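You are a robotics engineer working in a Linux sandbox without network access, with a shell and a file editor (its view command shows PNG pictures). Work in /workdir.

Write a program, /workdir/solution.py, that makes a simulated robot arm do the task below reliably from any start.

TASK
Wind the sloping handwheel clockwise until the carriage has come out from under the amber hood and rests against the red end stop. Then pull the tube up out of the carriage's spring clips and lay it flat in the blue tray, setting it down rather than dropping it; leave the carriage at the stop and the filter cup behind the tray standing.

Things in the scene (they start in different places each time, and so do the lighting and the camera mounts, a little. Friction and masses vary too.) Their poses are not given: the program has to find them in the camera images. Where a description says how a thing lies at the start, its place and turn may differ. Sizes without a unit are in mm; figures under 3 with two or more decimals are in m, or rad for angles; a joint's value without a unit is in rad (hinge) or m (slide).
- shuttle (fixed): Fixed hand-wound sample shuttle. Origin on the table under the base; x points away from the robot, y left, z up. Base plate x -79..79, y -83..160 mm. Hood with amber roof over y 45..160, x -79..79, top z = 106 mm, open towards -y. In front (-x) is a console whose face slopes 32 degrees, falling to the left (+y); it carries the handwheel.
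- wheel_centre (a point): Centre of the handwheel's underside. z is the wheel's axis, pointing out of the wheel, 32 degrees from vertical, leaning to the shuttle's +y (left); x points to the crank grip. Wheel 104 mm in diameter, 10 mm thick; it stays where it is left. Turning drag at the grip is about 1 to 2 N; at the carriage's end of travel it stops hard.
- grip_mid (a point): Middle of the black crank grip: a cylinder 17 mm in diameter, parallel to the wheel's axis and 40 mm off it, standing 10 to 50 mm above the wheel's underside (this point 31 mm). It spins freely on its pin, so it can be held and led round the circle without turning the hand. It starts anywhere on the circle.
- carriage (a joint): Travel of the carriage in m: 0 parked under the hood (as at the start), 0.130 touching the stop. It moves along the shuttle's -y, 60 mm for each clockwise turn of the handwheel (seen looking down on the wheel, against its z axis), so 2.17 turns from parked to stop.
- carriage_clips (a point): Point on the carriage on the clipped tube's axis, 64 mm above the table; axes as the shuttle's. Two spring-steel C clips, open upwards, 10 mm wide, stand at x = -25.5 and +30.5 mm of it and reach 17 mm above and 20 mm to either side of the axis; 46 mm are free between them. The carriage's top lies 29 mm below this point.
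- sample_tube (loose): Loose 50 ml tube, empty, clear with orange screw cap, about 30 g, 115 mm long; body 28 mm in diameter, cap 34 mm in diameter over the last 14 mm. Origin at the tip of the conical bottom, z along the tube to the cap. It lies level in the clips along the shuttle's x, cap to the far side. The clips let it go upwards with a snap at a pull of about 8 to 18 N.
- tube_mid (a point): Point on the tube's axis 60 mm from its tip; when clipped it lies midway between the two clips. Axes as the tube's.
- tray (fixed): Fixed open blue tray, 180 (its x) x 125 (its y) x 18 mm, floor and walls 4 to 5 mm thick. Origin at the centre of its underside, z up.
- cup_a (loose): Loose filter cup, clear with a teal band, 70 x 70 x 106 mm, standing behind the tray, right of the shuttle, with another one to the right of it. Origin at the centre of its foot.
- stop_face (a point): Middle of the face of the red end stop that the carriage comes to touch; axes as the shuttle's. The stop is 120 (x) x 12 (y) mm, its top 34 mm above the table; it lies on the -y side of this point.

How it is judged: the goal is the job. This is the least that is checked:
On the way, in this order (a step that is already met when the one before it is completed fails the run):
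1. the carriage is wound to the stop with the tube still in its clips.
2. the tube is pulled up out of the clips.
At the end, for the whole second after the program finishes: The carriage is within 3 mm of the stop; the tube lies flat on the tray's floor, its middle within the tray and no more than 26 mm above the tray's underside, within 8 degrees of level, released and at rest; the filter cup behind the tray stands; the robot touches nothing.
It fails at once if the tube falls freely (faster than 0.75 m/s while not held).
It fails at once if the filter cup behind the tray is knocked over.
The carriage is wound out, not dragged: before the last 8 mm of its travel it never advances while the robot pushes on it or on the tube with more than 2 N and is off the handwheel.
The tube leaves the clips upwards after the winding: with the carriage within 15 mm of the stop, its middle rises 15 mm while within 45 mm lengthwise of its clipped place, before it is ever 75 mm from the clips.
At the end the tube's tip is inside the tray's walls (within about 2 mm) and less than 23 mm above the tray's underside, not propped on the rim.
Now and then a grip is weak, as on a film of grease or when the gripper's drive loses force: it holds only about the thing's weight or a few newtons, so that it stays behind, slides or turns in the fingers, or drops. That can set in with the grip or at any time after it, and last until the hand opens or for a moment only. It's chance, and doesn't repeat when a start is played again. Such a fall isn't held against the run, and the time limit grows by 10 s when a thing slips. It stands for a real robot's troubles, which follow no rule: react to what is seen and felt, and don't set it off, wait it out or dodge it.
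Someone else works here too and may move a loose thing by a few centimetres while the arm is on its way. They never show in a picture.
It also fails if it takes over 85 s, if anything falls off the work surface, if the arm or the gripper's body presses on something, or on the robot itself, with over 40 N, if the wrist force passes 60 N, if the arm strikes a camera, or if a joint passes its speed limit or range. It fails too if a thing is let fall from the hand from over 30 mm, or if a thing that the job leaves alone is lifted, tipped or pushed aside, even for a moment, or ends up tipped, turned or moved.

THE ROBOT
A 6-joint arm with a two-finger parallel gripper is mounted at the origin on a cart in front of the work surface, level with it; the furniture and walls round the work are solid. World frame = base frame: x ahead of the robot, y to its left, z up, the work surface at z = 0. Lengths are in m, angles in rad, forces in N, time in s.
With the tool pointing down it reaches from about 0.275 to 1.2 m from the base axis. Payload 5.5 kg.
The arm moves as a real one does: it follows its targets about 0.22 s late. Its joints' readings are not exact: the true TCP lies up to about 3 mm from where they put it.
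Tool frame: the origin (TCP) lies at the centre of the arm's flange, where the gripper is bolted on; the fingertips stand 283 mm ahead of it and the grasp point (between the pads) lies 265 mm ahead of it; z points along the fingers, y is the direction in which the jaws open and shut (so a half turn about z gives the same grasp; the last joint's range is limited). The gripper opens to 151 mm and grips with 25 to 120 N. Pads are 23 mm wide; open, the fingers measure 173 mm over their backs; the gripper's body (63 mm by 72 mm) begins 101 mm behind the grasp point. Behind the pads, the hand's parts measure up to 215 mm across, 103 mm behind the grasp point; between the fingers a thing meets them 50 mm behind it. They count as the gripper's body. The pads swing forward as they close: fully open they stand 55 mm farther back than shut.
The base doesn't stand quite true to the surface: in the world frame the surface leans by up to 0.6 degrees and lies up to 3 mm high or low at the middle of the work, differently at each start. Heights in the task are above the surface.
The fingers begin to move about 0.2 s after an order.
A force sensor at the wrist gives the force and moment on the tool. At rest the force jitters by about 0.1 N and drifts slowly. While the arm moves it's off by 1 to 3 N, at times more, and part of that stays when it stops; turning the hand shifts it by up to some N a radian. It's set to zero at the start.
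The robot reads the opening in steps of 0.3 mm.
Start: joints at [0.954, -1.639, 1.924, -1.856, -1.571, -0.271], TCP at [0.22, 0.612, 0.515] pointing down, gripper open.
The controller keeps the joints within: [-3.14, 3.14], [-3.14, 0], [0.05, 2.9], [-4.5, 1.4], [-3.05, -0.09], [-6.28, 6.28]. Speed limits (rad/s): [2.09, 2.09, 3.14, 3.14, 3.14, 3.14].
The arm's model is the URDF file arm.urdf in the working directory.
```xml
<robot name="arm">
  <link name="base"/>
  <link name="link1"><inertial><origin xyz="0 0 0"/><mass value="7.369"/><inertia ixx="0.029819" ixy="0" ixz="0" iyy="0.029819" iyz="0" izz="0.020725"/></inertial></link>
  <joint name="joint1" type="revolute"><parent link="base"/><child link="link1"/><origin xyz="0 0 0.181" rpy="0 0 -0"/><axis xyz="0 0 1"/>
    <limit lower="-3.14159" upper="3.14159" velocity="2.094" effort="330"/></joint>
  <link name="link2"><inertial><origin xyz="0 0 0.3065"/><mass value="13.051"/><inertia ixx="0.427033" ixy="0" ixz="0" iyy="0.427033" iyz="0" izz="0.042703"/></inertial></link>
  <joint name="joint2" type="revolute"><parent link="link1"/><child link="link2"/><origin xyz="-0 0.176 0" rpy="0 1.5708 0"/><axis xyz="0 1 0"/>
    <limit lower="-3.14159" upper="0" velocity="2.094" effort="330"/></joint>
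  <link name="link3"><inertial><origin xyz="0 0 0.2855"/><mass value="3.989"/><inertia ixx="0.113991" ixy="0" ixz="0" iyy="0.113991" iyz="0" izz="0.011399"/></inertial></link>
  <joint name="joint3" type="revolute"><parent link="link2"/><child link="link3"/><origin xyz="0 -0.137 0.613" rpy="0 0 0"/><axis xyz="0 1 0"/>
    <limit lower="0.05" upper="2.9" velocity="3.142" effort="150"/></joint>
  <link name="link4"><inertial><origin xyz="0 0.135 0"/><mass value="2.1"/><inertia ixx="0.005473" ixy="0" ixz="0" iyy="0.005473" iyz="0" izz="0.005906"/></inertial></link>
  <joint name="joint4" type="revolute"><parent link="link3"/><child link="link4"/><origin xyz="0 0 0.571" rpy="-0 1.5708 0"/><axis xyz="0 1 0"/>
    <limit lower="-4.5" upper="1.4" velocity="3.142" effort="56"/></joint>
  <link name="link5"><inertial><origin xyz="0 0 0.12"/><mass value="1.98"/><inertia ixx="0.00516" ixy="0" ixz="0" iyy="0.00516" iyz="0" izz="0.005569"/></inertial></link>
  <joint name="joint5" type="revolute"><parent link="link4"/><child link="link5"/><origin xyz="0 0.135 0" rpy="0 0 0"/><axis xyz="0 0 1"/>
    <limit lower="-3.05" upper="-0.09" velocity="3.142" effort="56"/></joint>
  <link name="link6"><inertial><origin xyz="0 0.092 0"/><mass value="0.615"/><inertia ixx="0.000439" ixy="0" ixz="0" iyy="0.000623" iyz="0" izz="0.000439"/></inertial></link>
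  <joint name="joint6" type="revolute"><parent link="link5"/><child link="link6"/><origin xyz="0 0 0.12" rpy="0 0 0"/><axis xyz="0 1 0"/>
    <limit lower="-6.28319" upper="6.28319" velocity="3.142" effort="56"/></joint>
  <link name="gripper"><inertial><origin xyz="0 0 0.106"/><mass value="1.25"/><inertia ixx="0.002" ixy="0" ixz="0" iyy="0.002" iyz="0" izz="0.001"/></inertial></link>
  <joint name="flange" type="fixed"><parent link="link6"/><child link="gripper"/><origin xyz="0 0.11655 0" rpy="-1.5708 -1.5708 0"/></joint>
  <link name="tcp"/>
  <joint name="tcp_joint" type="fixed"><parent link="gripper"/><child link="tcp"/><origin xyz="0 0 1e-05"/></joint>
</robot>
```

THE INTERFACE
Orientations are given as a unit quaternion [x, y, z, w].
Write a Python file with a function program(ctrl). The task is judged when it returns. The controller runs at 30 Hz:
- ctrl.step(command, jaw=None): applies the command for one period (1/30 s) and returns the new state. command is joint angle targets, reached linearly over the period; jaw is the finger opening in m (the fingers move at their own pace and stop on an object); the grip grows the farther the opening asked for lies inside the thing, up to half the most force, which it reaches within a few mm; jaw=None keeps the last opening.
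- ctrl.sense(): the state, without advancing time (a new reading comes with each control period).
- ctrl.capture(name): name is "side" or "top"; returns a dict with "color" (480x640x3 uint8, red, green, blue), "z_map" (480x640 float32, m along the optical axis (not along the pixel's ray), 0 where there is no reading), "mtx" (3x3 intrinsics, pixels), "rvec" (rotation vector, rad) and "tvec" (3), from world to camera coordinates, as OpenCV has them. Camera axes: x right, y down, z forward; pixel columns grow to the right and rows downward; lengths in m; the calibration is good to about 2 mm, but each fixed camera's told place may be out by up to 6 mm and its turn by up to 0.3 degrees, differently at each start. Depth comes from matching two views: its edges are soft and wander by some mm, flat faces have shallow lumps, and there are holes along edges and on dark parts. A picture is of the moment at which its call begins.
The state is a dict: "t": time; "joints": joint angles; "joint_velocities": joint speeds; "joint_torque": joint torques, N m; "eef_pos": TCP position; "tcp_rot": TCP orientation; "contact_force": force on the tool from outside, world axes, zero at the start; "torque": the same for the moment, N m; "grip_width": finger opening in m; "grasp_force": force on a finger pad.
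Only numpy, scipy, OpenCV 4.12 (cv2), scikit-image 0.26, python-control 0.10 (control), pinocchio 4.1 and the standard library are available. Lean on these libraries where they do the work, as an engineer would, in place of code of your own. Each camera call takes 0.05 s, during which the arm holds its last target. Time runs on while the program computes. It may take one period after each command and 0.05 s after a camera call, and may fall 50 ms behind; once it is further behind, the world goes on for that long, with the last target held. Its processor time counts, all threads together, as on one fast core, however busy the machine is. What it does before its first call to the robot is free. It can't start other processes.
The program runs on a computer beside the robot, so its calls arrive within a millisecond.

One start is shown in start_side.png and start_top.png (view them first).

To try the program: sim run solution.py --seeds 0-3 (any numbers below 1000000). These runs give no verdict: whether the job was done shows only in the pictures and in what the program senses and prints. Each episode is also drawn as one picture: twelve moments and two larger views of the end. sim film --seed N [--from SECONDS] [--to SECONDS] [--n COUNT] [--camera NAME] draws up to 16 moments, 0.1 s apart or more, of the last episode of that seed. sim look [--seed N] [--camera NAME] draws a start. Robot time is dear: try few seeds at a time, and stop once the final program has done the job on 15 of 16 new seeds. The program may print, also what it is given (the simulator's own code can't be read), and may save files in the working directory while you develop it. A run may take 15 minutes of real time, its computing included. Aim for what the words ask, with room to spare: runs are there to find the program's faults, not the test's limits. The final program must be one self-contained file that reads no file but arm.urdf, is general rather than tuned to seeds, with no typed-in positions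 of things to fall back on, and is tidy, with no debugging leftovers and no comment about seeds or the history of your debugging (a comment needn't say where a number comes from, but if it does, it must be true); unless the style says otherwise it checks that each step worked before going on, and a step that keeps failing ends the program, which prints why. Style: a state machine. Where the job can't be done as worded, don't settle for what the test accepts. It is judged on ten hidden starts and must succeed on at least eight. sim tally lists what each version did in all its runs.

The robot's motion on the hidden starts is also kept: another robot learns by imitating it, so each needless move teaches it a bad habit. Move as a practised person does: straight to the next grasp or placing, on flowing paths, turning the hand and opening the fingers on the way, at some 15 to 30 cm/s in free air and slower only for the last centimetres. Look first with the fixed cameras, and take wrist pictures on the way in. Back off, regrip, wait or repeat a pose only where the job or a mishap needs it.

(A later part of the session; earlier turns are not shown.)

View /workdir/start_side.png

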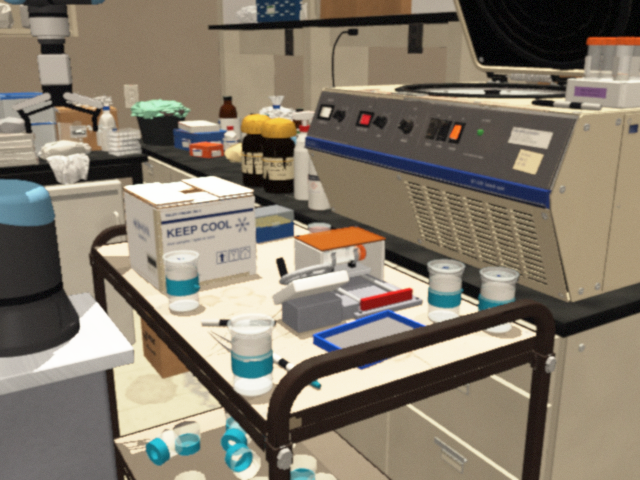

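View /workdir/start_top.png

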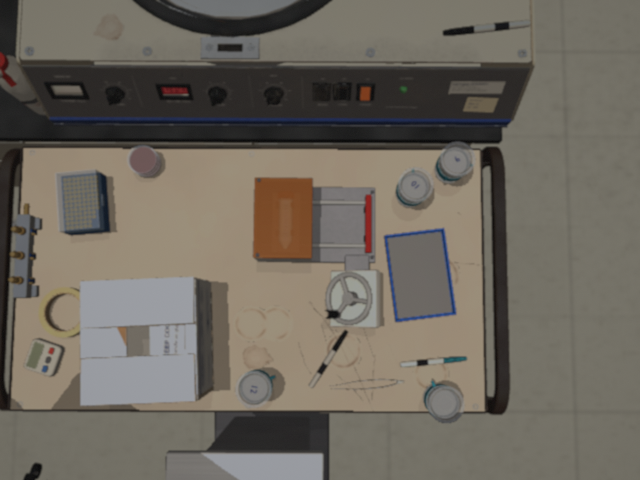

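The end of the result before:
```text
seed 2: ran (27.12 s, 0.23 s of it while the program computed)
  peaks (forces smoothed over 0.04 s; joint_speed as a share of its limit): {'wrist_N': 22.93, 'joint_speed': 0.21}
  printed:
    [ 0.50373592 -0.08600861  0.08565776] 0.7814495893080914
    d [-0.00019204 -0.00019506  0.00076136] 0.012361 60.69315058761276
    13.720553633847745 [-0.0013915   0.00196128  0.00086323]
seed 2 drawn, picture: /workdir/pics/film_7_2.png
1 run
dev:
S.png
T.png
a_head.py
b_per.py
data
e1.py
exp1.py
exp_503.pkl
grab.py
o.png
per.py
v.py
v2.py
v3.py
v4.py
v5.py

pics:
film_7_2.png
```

```bash
cd /workdir; cat > dev/p1.py <<'E'
exec(open('dev/e1.py').read())
import sys
import matplotlib; matplotlib.use('Agg'); import matplotlib.pyplot as plt
L,S,M=pickle.load(open(sys.argv[1],'rb'));W=Frame(M['w'],M['ax'])
def fk(q):
    pin.framesForwardKinematics(model,data,q);T=data.oMf[fid];return T.translation+T.rotation[:,2]*.265
t=np.array([l['t'] for l in L]);P=W.local([fk(l['joints']) for l in L])*1e3;C=W.local([fk(l['cmd']) for l in L])*1e3
F=np.array([l['contact_force'] for l in L])@W.axes
fig,a=plt.subplots(6,1,figsize=(20,18),sharex=True)
a[0].plot(t,F);a[1].plot(t,np.array([l['torque'] for l in L])@W.axes)
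a[2].plot(t,np.hypot(*P[:,:2].T),t,np.hypot(*C[:,:2].T),t,P[:,2],t,C[:,2]);a[2].set_ylim(34,46)
a[3].plot(t,[l['grip_width']*1e3 for l in L],t,[(l['jaw'] or np.nan)*1e3 for l in L],t,[l['grasp_force'] for l in L])
er=P[:,:2]/np.hypot(*P[:,:2].T)[:,None];a[4].plot(t,(F[:,:2]*er).sum(1),t,F[:,0]*er[:,1]-F[:,1]*er[:,0])
a[5].plot(t,P,t,C,'--');a[5].set_ylim(-60,60)
for x in a:x.grid()
plt.tight_layout();plt.savefig('dev/o.png',dpi=85)
Q=np.array([l['joints'] for l in L]);QC=np.array([l['cmd'] for l in L])
from scipy.signal import lfilter
m=slice(0,155)
def sim(p):
    tt=np.arange(t[0]-1,t[160],.002);u=np.array([np.interp(tt-p[0],t,QC[:,j]) for j in range(6)]).T-QC[0]
    for tau in p[1:]:
        k=np.exp(-.002/abs(tau));u=lfilter([1-k],[1,-k],u,axis=0)
    return (np.array([np.interp(t[m],tt,u[:,j]) for j in range(6)]).T+QC[0]-Q[m]).ravel()
r=least_squares(sim,[.1,.08,.03]);print(r.x,np.abs(r.fun).max())
im=[s[2]['color'] for s in S[2:]]
cv2.imwrite('dev/T.png',np.vstack([np.hstack(im[0::2][1:]),np.hstack(im[1::2][1:])])[...,::-1])
E
python3 dev/p1.py dev/exp_503.pkl
```

View /workdir/dev/o.png

View /workdir/dev/T.png

View /workdir/pics/film_7_2.png

```text
[0.03610859 0.11310756 0.05917156] 0.00016110862616325328
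```

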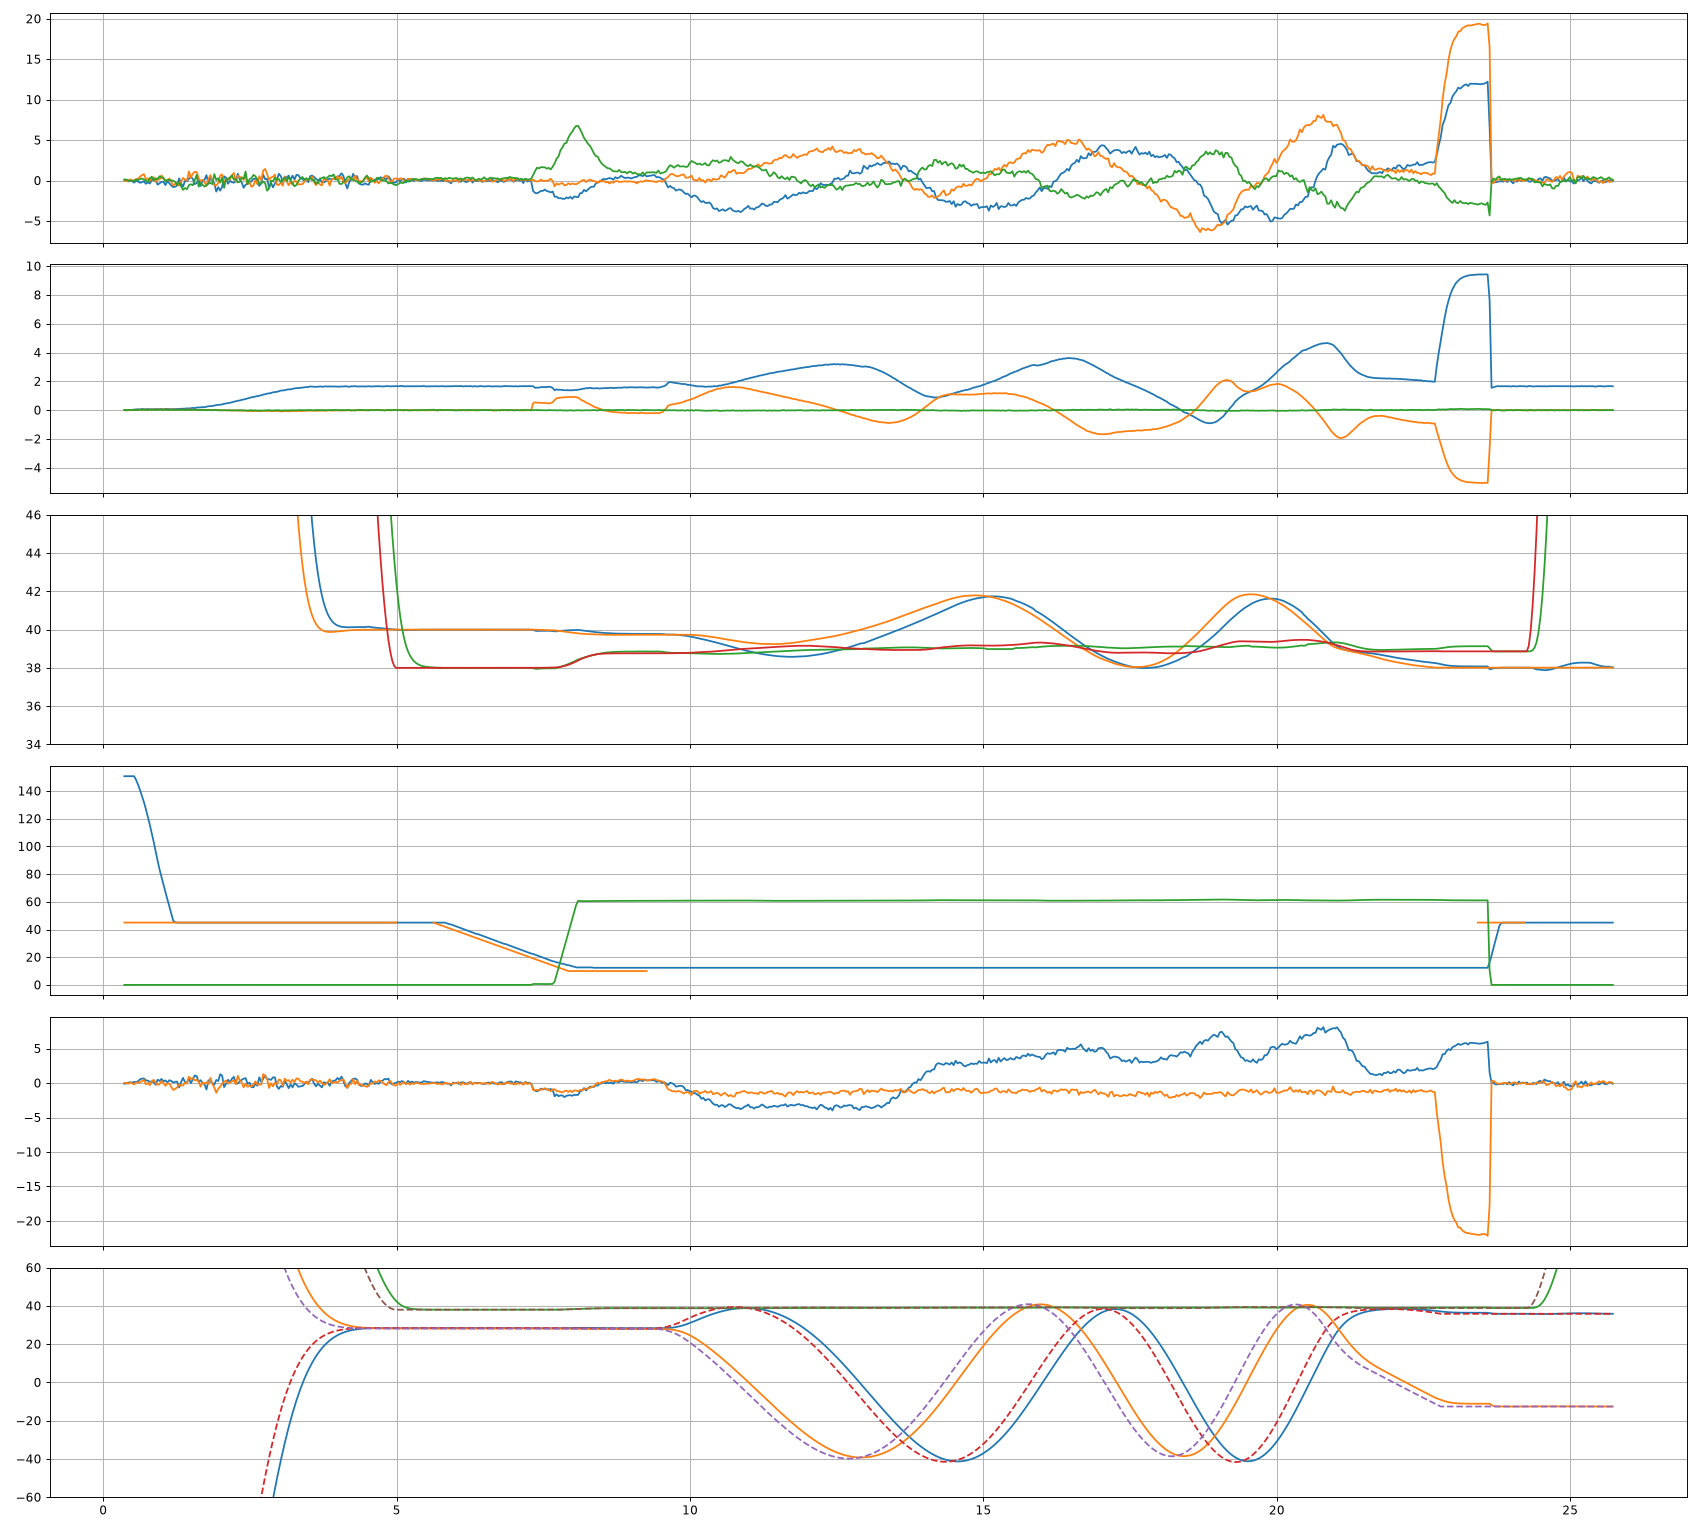

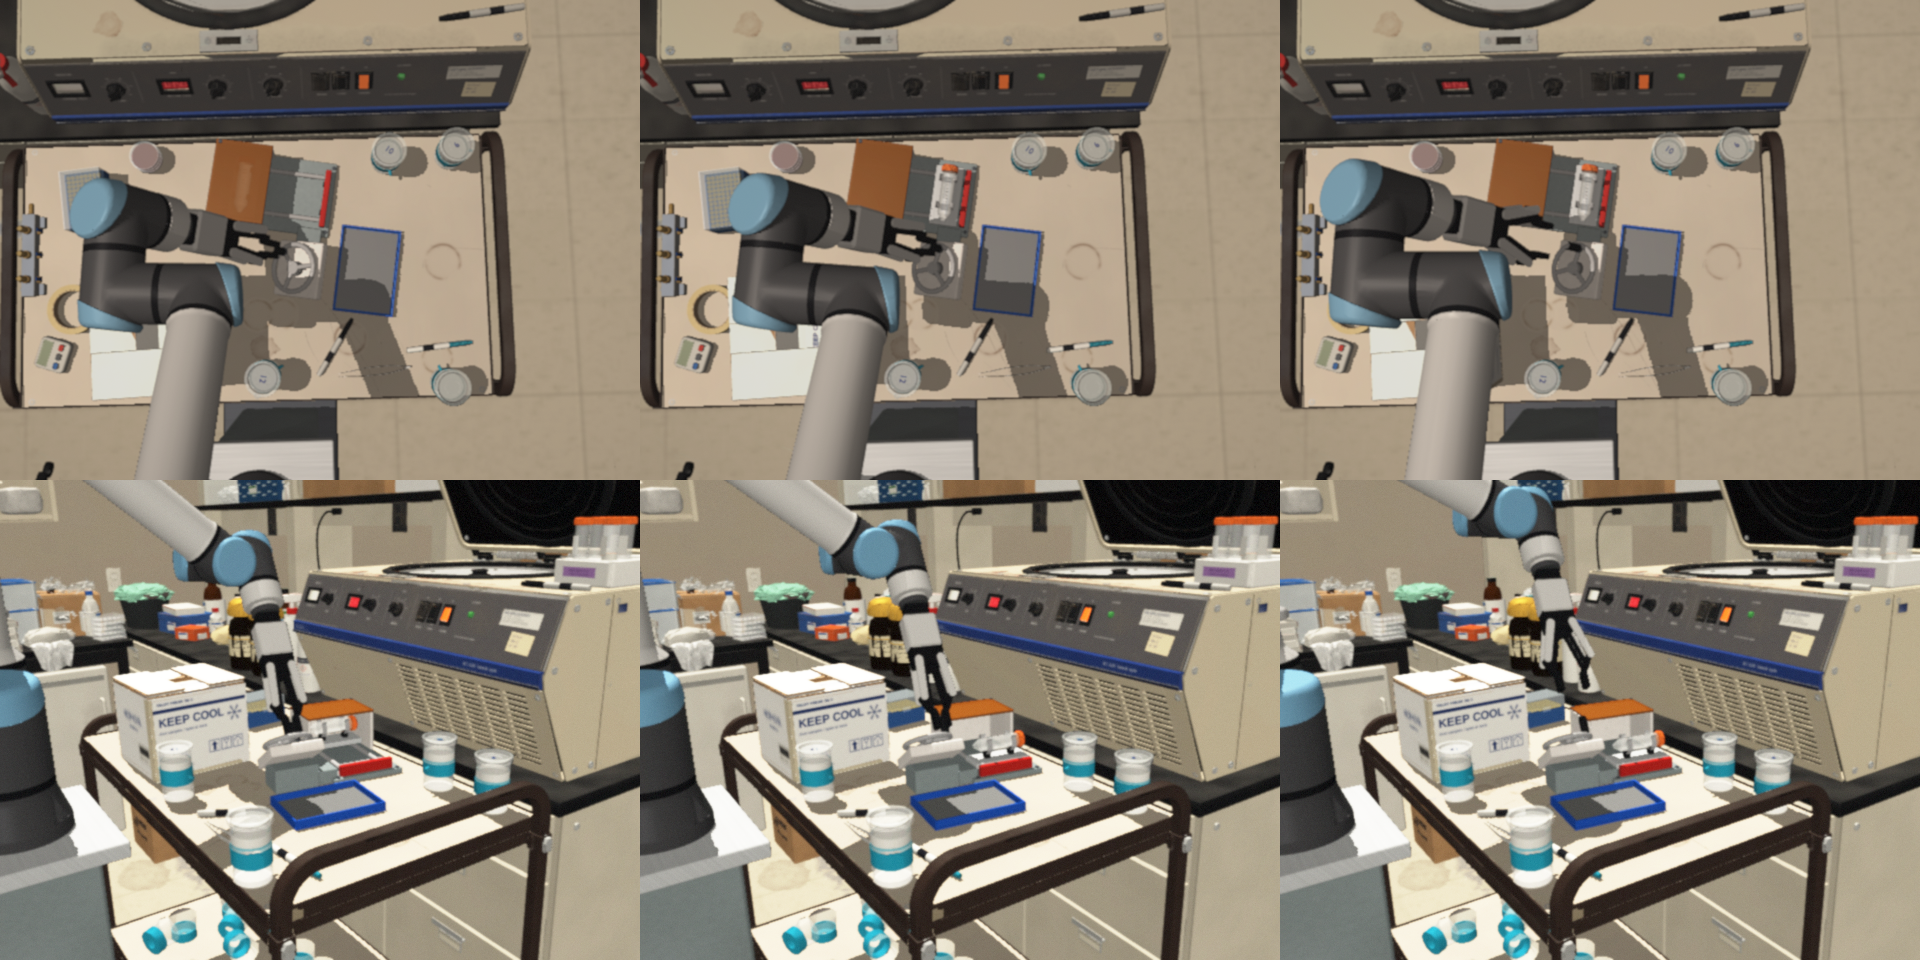

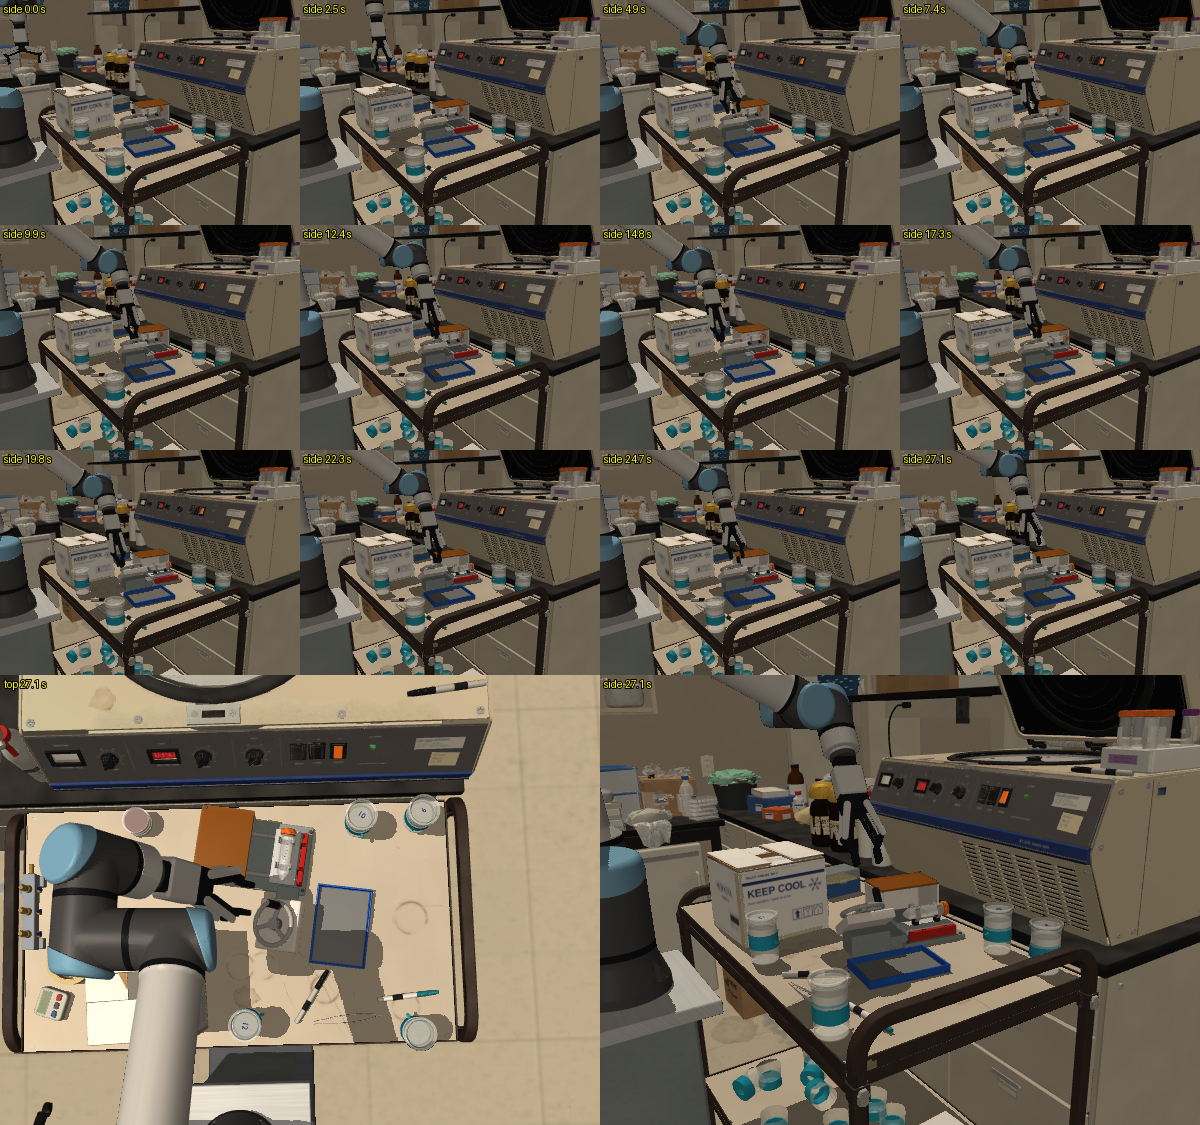

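```bash
cd /workdir; cat > dev/p2.py <<'E'
exec(open('dev/e1.py').read())
import matplotlib; matplotlib.use('Agg'); import matplotlib.pyplot as plt,glob
L,S,M=pickle.load(open('dev/exp_503.pkl','rb'));W=Frame(M['w'],M['ax'])
t=np.array([l['t'] for l in L]);F=np.array([l['contact_force'] for l in L])@W.axes;T=np.array([l['torque'] for l in L])@W.axes
for a,b in((10,16),(16,22),(10,22),(22,24.2)):
  m=(t>a)&(t<b);A=np.c_[F[m,1],-F[m,0],np.ones(m.sum())];print(a,b,np.linalg.lstsq(A,T[m,2],rcond=None)[0]*1e3,np.linalg.lstsq(np.c_[F[m],np.ones(m.sum())],T[m,:2],rcond=None)[0].T.round(3).tolist())
raw=View(S[0][2]);near=find_patch(raw,'s',RED,.024,.12)[1];tt=find_surface(raw,near);top=View(S[0][2],tt);sh,sy=find_shuttle(top);w=find_wheel(top,sh)
print('start',find_crank(top,w),wrap(find_crank(top,w)-13.614))
for k in(6,8):
  v=View(S[k][2],tt);print(find_crank(v,w))
  for m,P in v.blobs(ORANGE,20):
    if m.sum()<500: print(m.sum(),sh.local(np.median(P,0)),sh.local(v.on_plane(np.argwhere(m).mean(0)[::-1],UP,.07)))
fig,a=plt.subplots(2,3,figsize=(21,14));a=a.ravel()
a[0].imshow(v.color[140:310,230:410]);a[1].imshow(S[9][2]['color'][120:340,230:460]);
P=v.cloud();m=(abs(P[:,0]-.55)<.25)&(abs(P[:,1]+.1)<.25);a[2].scatter(-P[m,1],P[m,0],c=P[m,2],s=9,vmin=0,vmax=.12,cmap='turbo')
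P=top.cloud();m=(abs(P[:,0]-.55)<.4)&(abs(P[:,1]-.1)<.6)&(P[:,2]>-.02);s=a[3].scatter(-P[m,1],P[m,0],c=P[m,2],s=3,vmin=0,vmax=.3,cmap='turbo');plt.colorbar(s);a[3].grid()
a[4].plot(t,T[:,2],t,-F[:,0]*.005)
a[5].imshow(v.hsv[140:310,230:410,1],cmap='turbo')
plt.tight_layout();plt.savefig('dev/o.png',dpi=90)
for f in sorted(glob.glob('dev/data/*')):
  P=View(pickle.load(open(f,'rb'))['top'][0]).cloud();B=P[(P[:,2]>.13)&(P[:,2]<.3)&(abs(P[:,0]-.4)<.2)&(abs(P[:,1]-.2)<.17)];print(np.percentile(B,[1,50,99],axis=0).T.round(3).tolist())
E
python3 dev/p2.py
```

View /workdir/dev/o.png

```text
10 16 [-0.77929239 -8.40581869 -1.45669045] [[-0.009, 0.372, -0.066, 1.718], [-0.37, 0.031, 0.081, -0.06]]
16 22 [-0.23762471 -8.68240373 -1.48787086] [[-0.007, 0.384, -0.041, 1.642], [-0.392, 0.001, 0.042, -0.037]]
10 22 [-0.3384217  -8.63142462 -1.56059127] [[-0.007, 0.385, -0.037, 1.66], [-0.388, 0.008, 0.053, -0.037]]
22 24.2 [ 1.00790158 -4.94243342  0.29536331] [[0.065, 0.386, 0.147, 1.593], [-0.398, -0.023, -0.058, -0.014]]
start 0.7814495893080914 -0.2661797963327377
-0.14889629388687936
185 [ 0.15501557 -0.11288225  0.32762213] [ 0.24319617 -0.11572426  0.07      ]
107 [ 0.04950097 -0.03172347  0.07690039] [ 0.05072648 -0.03063852  0.07      ]
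30 [-0.19944735  0.51088063  0.06023765] [-0.19931113  0.5085647   0.07      ]
21 [-0.15091329  0.52122672  0.06030965] [-0.15079487  0.51883405  0.07      ]
-0.21210581355147365
185 [ 0.15451009 -0.11287196  0.32961159] [ 0.24319617 -0.11572426  0.07      ]
108 [ 0.04956241 -0.03190408  0.07376448] [ 0.05075836 -0.03049116  0.07      ]
48 [-0.30284114  0.24663858  0.18113066] [-0.31111107  0.27648201  0.07      ]
27 [-0.20017086  0.51173004  0.06046475] [-0.19961605  0.50921191  0.07      ]
[[0.28, 0.386, 0.496], [0.067, 0.163, 0.277], [0.142, 0.194, 0.201]]
[[0.271, 0.378, 0.488], [0.062, 0.162, 0.272], [0.14, 0.186, 0.193]]
[[0.272, 0.381, 0.487], [0.078, 0.176, 0.288], [0.141, 0.186, 0.193]]
[[0.279, 0.386, 0.495], [0.068, 0.167, 0.28], [0.142, 0.19, 0.198]]
[[0.273, 0.378, 0.487], [0.072, 0.168, 0.279], [0.141, 0.186, 0.194]]
[[0.275, 0.381, 0.49], [0.069, 0.168, 0.28], [0.14, 0.184, 0.192]]
```

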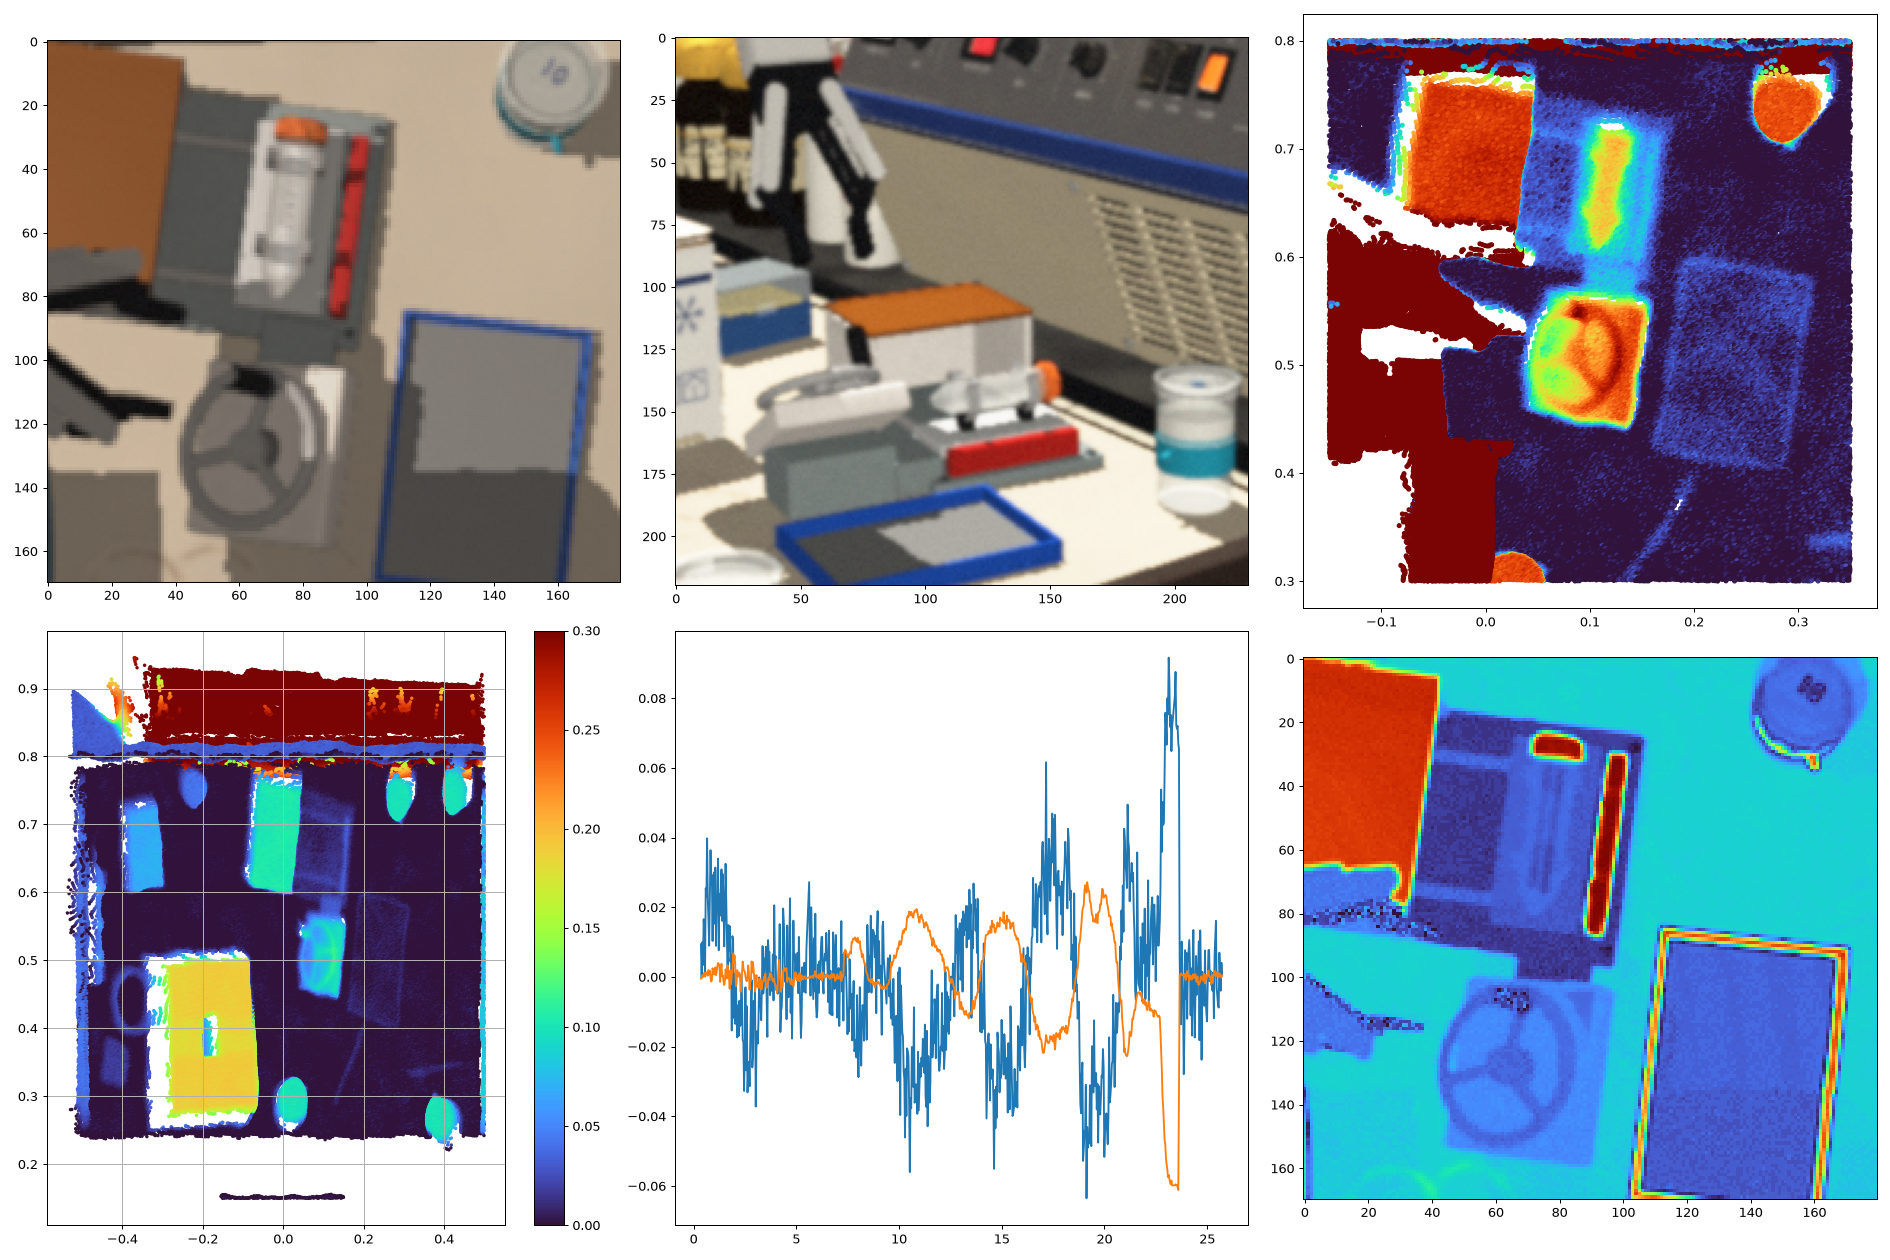

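```bash
cd /workdir; cat > dev/p3.py <<'E'
exec(open('dev/e1.py').read())
import matplotlib; matplotlib.use('Agg'); import matplotlib.pyplot as plt,glob
L,S,M=pickle.load(open('dev/exp_503.pkl','rb'))
fig,a=plt.subplots(2,3,figsize=(21,14))
for i,k in enumerate((2,4,8)):
 for j in(0,1):
  n,st,sh=S[k+j];v=View(sh);H=Frame(st['eef_pos'],Rotation.from_quat(st['tcp_rot']).as_matrix());w=st['grip_width']/2
  tip=.283-(.0793-np.sqrt(.0793**2-w*w))
  P=H.outer(box((-.0115,.0115),(-w,w),(tip,tip-.03)));p=v.project(P);A=a[j,i];A.imshow(np.clip((v.color/255.)**.7,0,1));A.plot(*p.T,'r+')
  p2=v.project(H.outer(np.r_[box((-.0315,.0315),(-.036,.036),(.164,.08)),[[0,0,0],[0,0,.1]]]));A.plot(*p2.T,'g+')
  c=p.mean(0)-([35,0] if j==0 else [0,35]);A.set_xlim(c[0]-70,c[0]+70);A.set_ylim(c[1]+70,c[1]-70)
plt.tight_layout();plt.savefig('dev/o.png',dpi=90)
E
python3 dev/p3.py
```

View /workdir/dev/o.png

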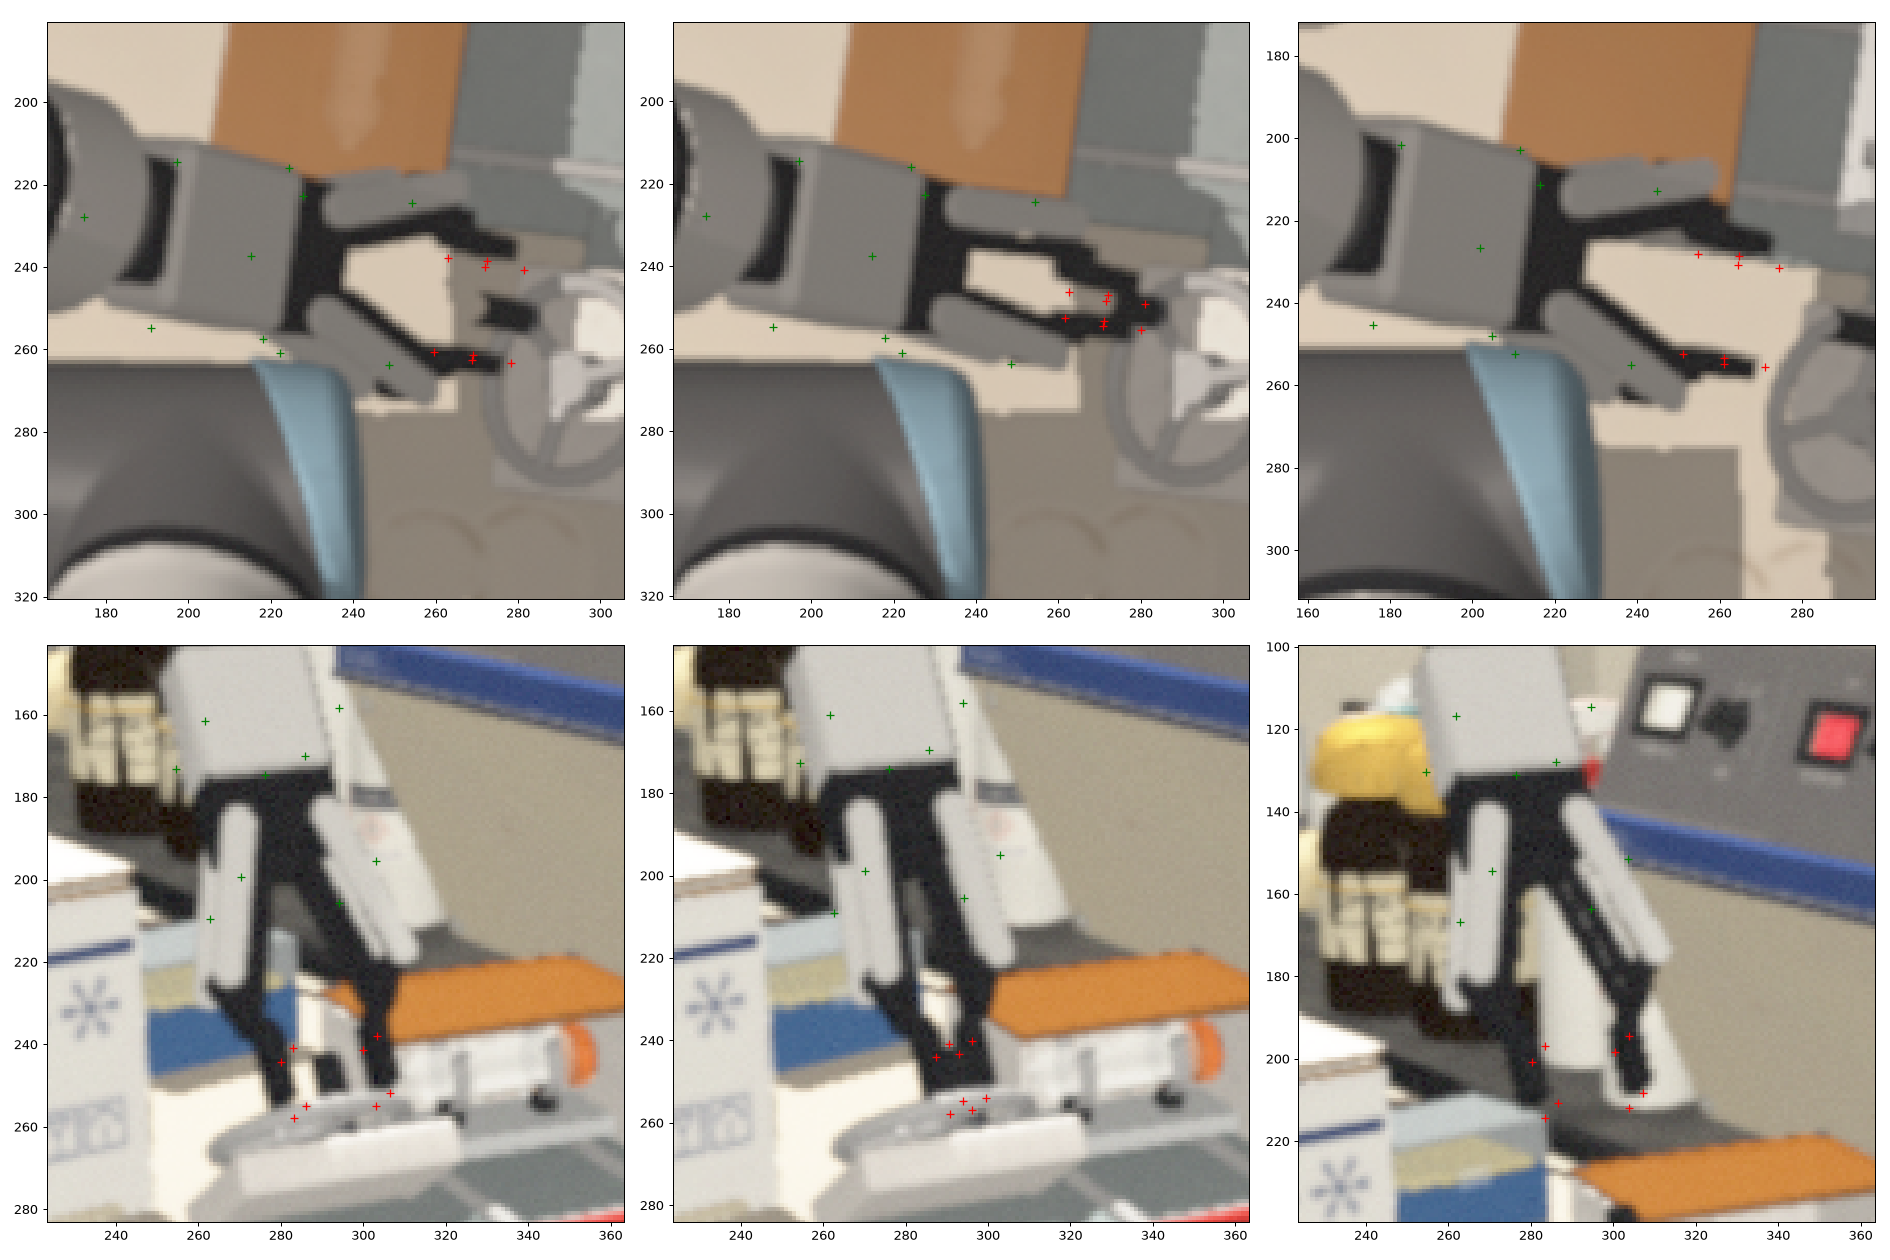

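```bash
cd /workdir; for s in $(seq 10 33); do sim look --seed $s --camera top; done | tail -3; ls pics | head -40
```

```bash
cd /workdir; cat > dev/p4.py <<'E'
exec(open('dev/e1.py').read())
import matplotlib; matplotlib.use('Agg'); import matplotlib.pyplot as plt,glob
L,S,M=pickle.load(open('dev/exp_503.pkl','rb'))
fig,a=plt.subplots(2,4,figsize=(21,14))
for i,k in enumerate((4,8)):
 for j in(0,1):
  n,st,sh=S[k+j];v=View(sh);H=Frame(st['eef_pos'],Rotation.from_quat(st['tcp_rot']).as_matrix())
  P=H.local(v.cloud());P=P[(abs(P[:,0])<.06)&(abs(P[:,1])<.09)&(P[:,2]>0)&(P[:,2]<.29)]
  A=a[j,2*i];A.scatter(P[:,1],-P[:,2],c=P[:,0],vmin=-.045,vmax=0,cmap='turbo',s=14);A.set_aspect(1);A.grid()
  m=abs(P[:,1])<.02;A=a[j,2*i+1];A.plot(P[:,0],-P[:,2],'.',c='.8');A.plot(P[m,0],-P[m,2],'.');A.set_aspect(1);A.grid()
  print(n,np.median(P[m&(abs(P[:,2]-.105)<.015),0]))
plt.tight_layout();plt.savefig('dev/o.png',dpi=90)
E
python3 dev/p4.py
```

View /workdir/dev/o.png

```text
picture: /workdir/pics/look_22.png
picture: /workdir/pics/look_23.png
picture: /workdir/pics/look_24.png
film_7_2.png
look_1.png
look_10.png
look_11.png
look_12.png
look_13.png
look_14.png
look_15.png
look_16.png
look_17.png
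look_18.png
look_19.png
look_2.png
look_20.png
look_21.png
look_22.png
look_23.png
look_24.png
look_3.png
look_4.png
look_5.png
look_6.png
look_7.png
look_8.png
look_9.png
```

```text
top -0.019085216832633863
side -0.011296823878919261
top -0.018895612376147272
side -0.012657136827232468
```

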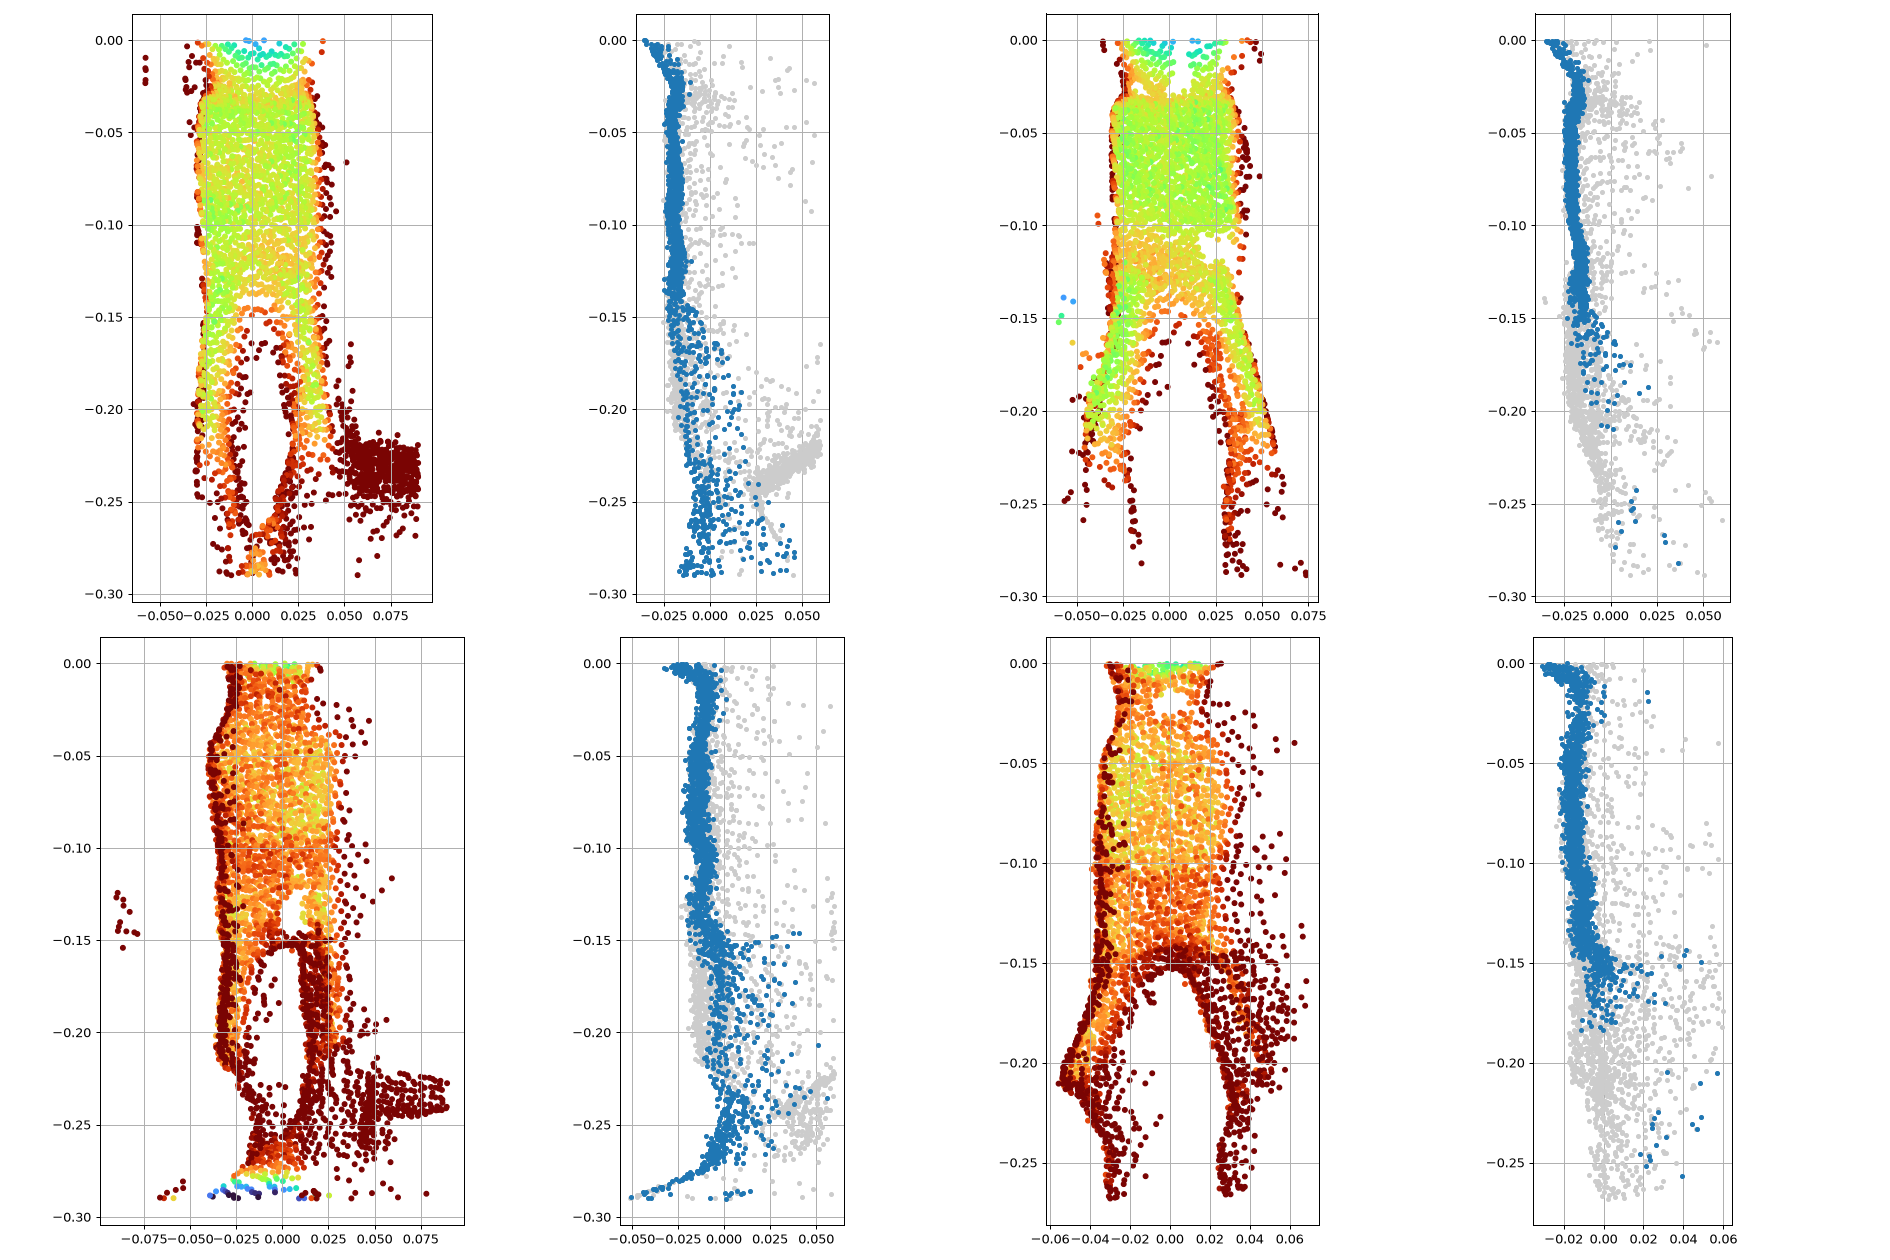

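```bash
cd /workdir; python3 -c "
import cv2,numpy as np
L=[cv2.imread(f'pics/look_{i}.png') for i in range(1,25)];print(L[0].shape)
L=[x[130:410,160:480] for x in L]
cv2.imwrite('dev/T.png',np.vstack([np.hstack(L[i:i+6]) for i in range(0,24,6)]))"
```

View /workdir/dev/T.png

```text
(480, 640, 3)
```

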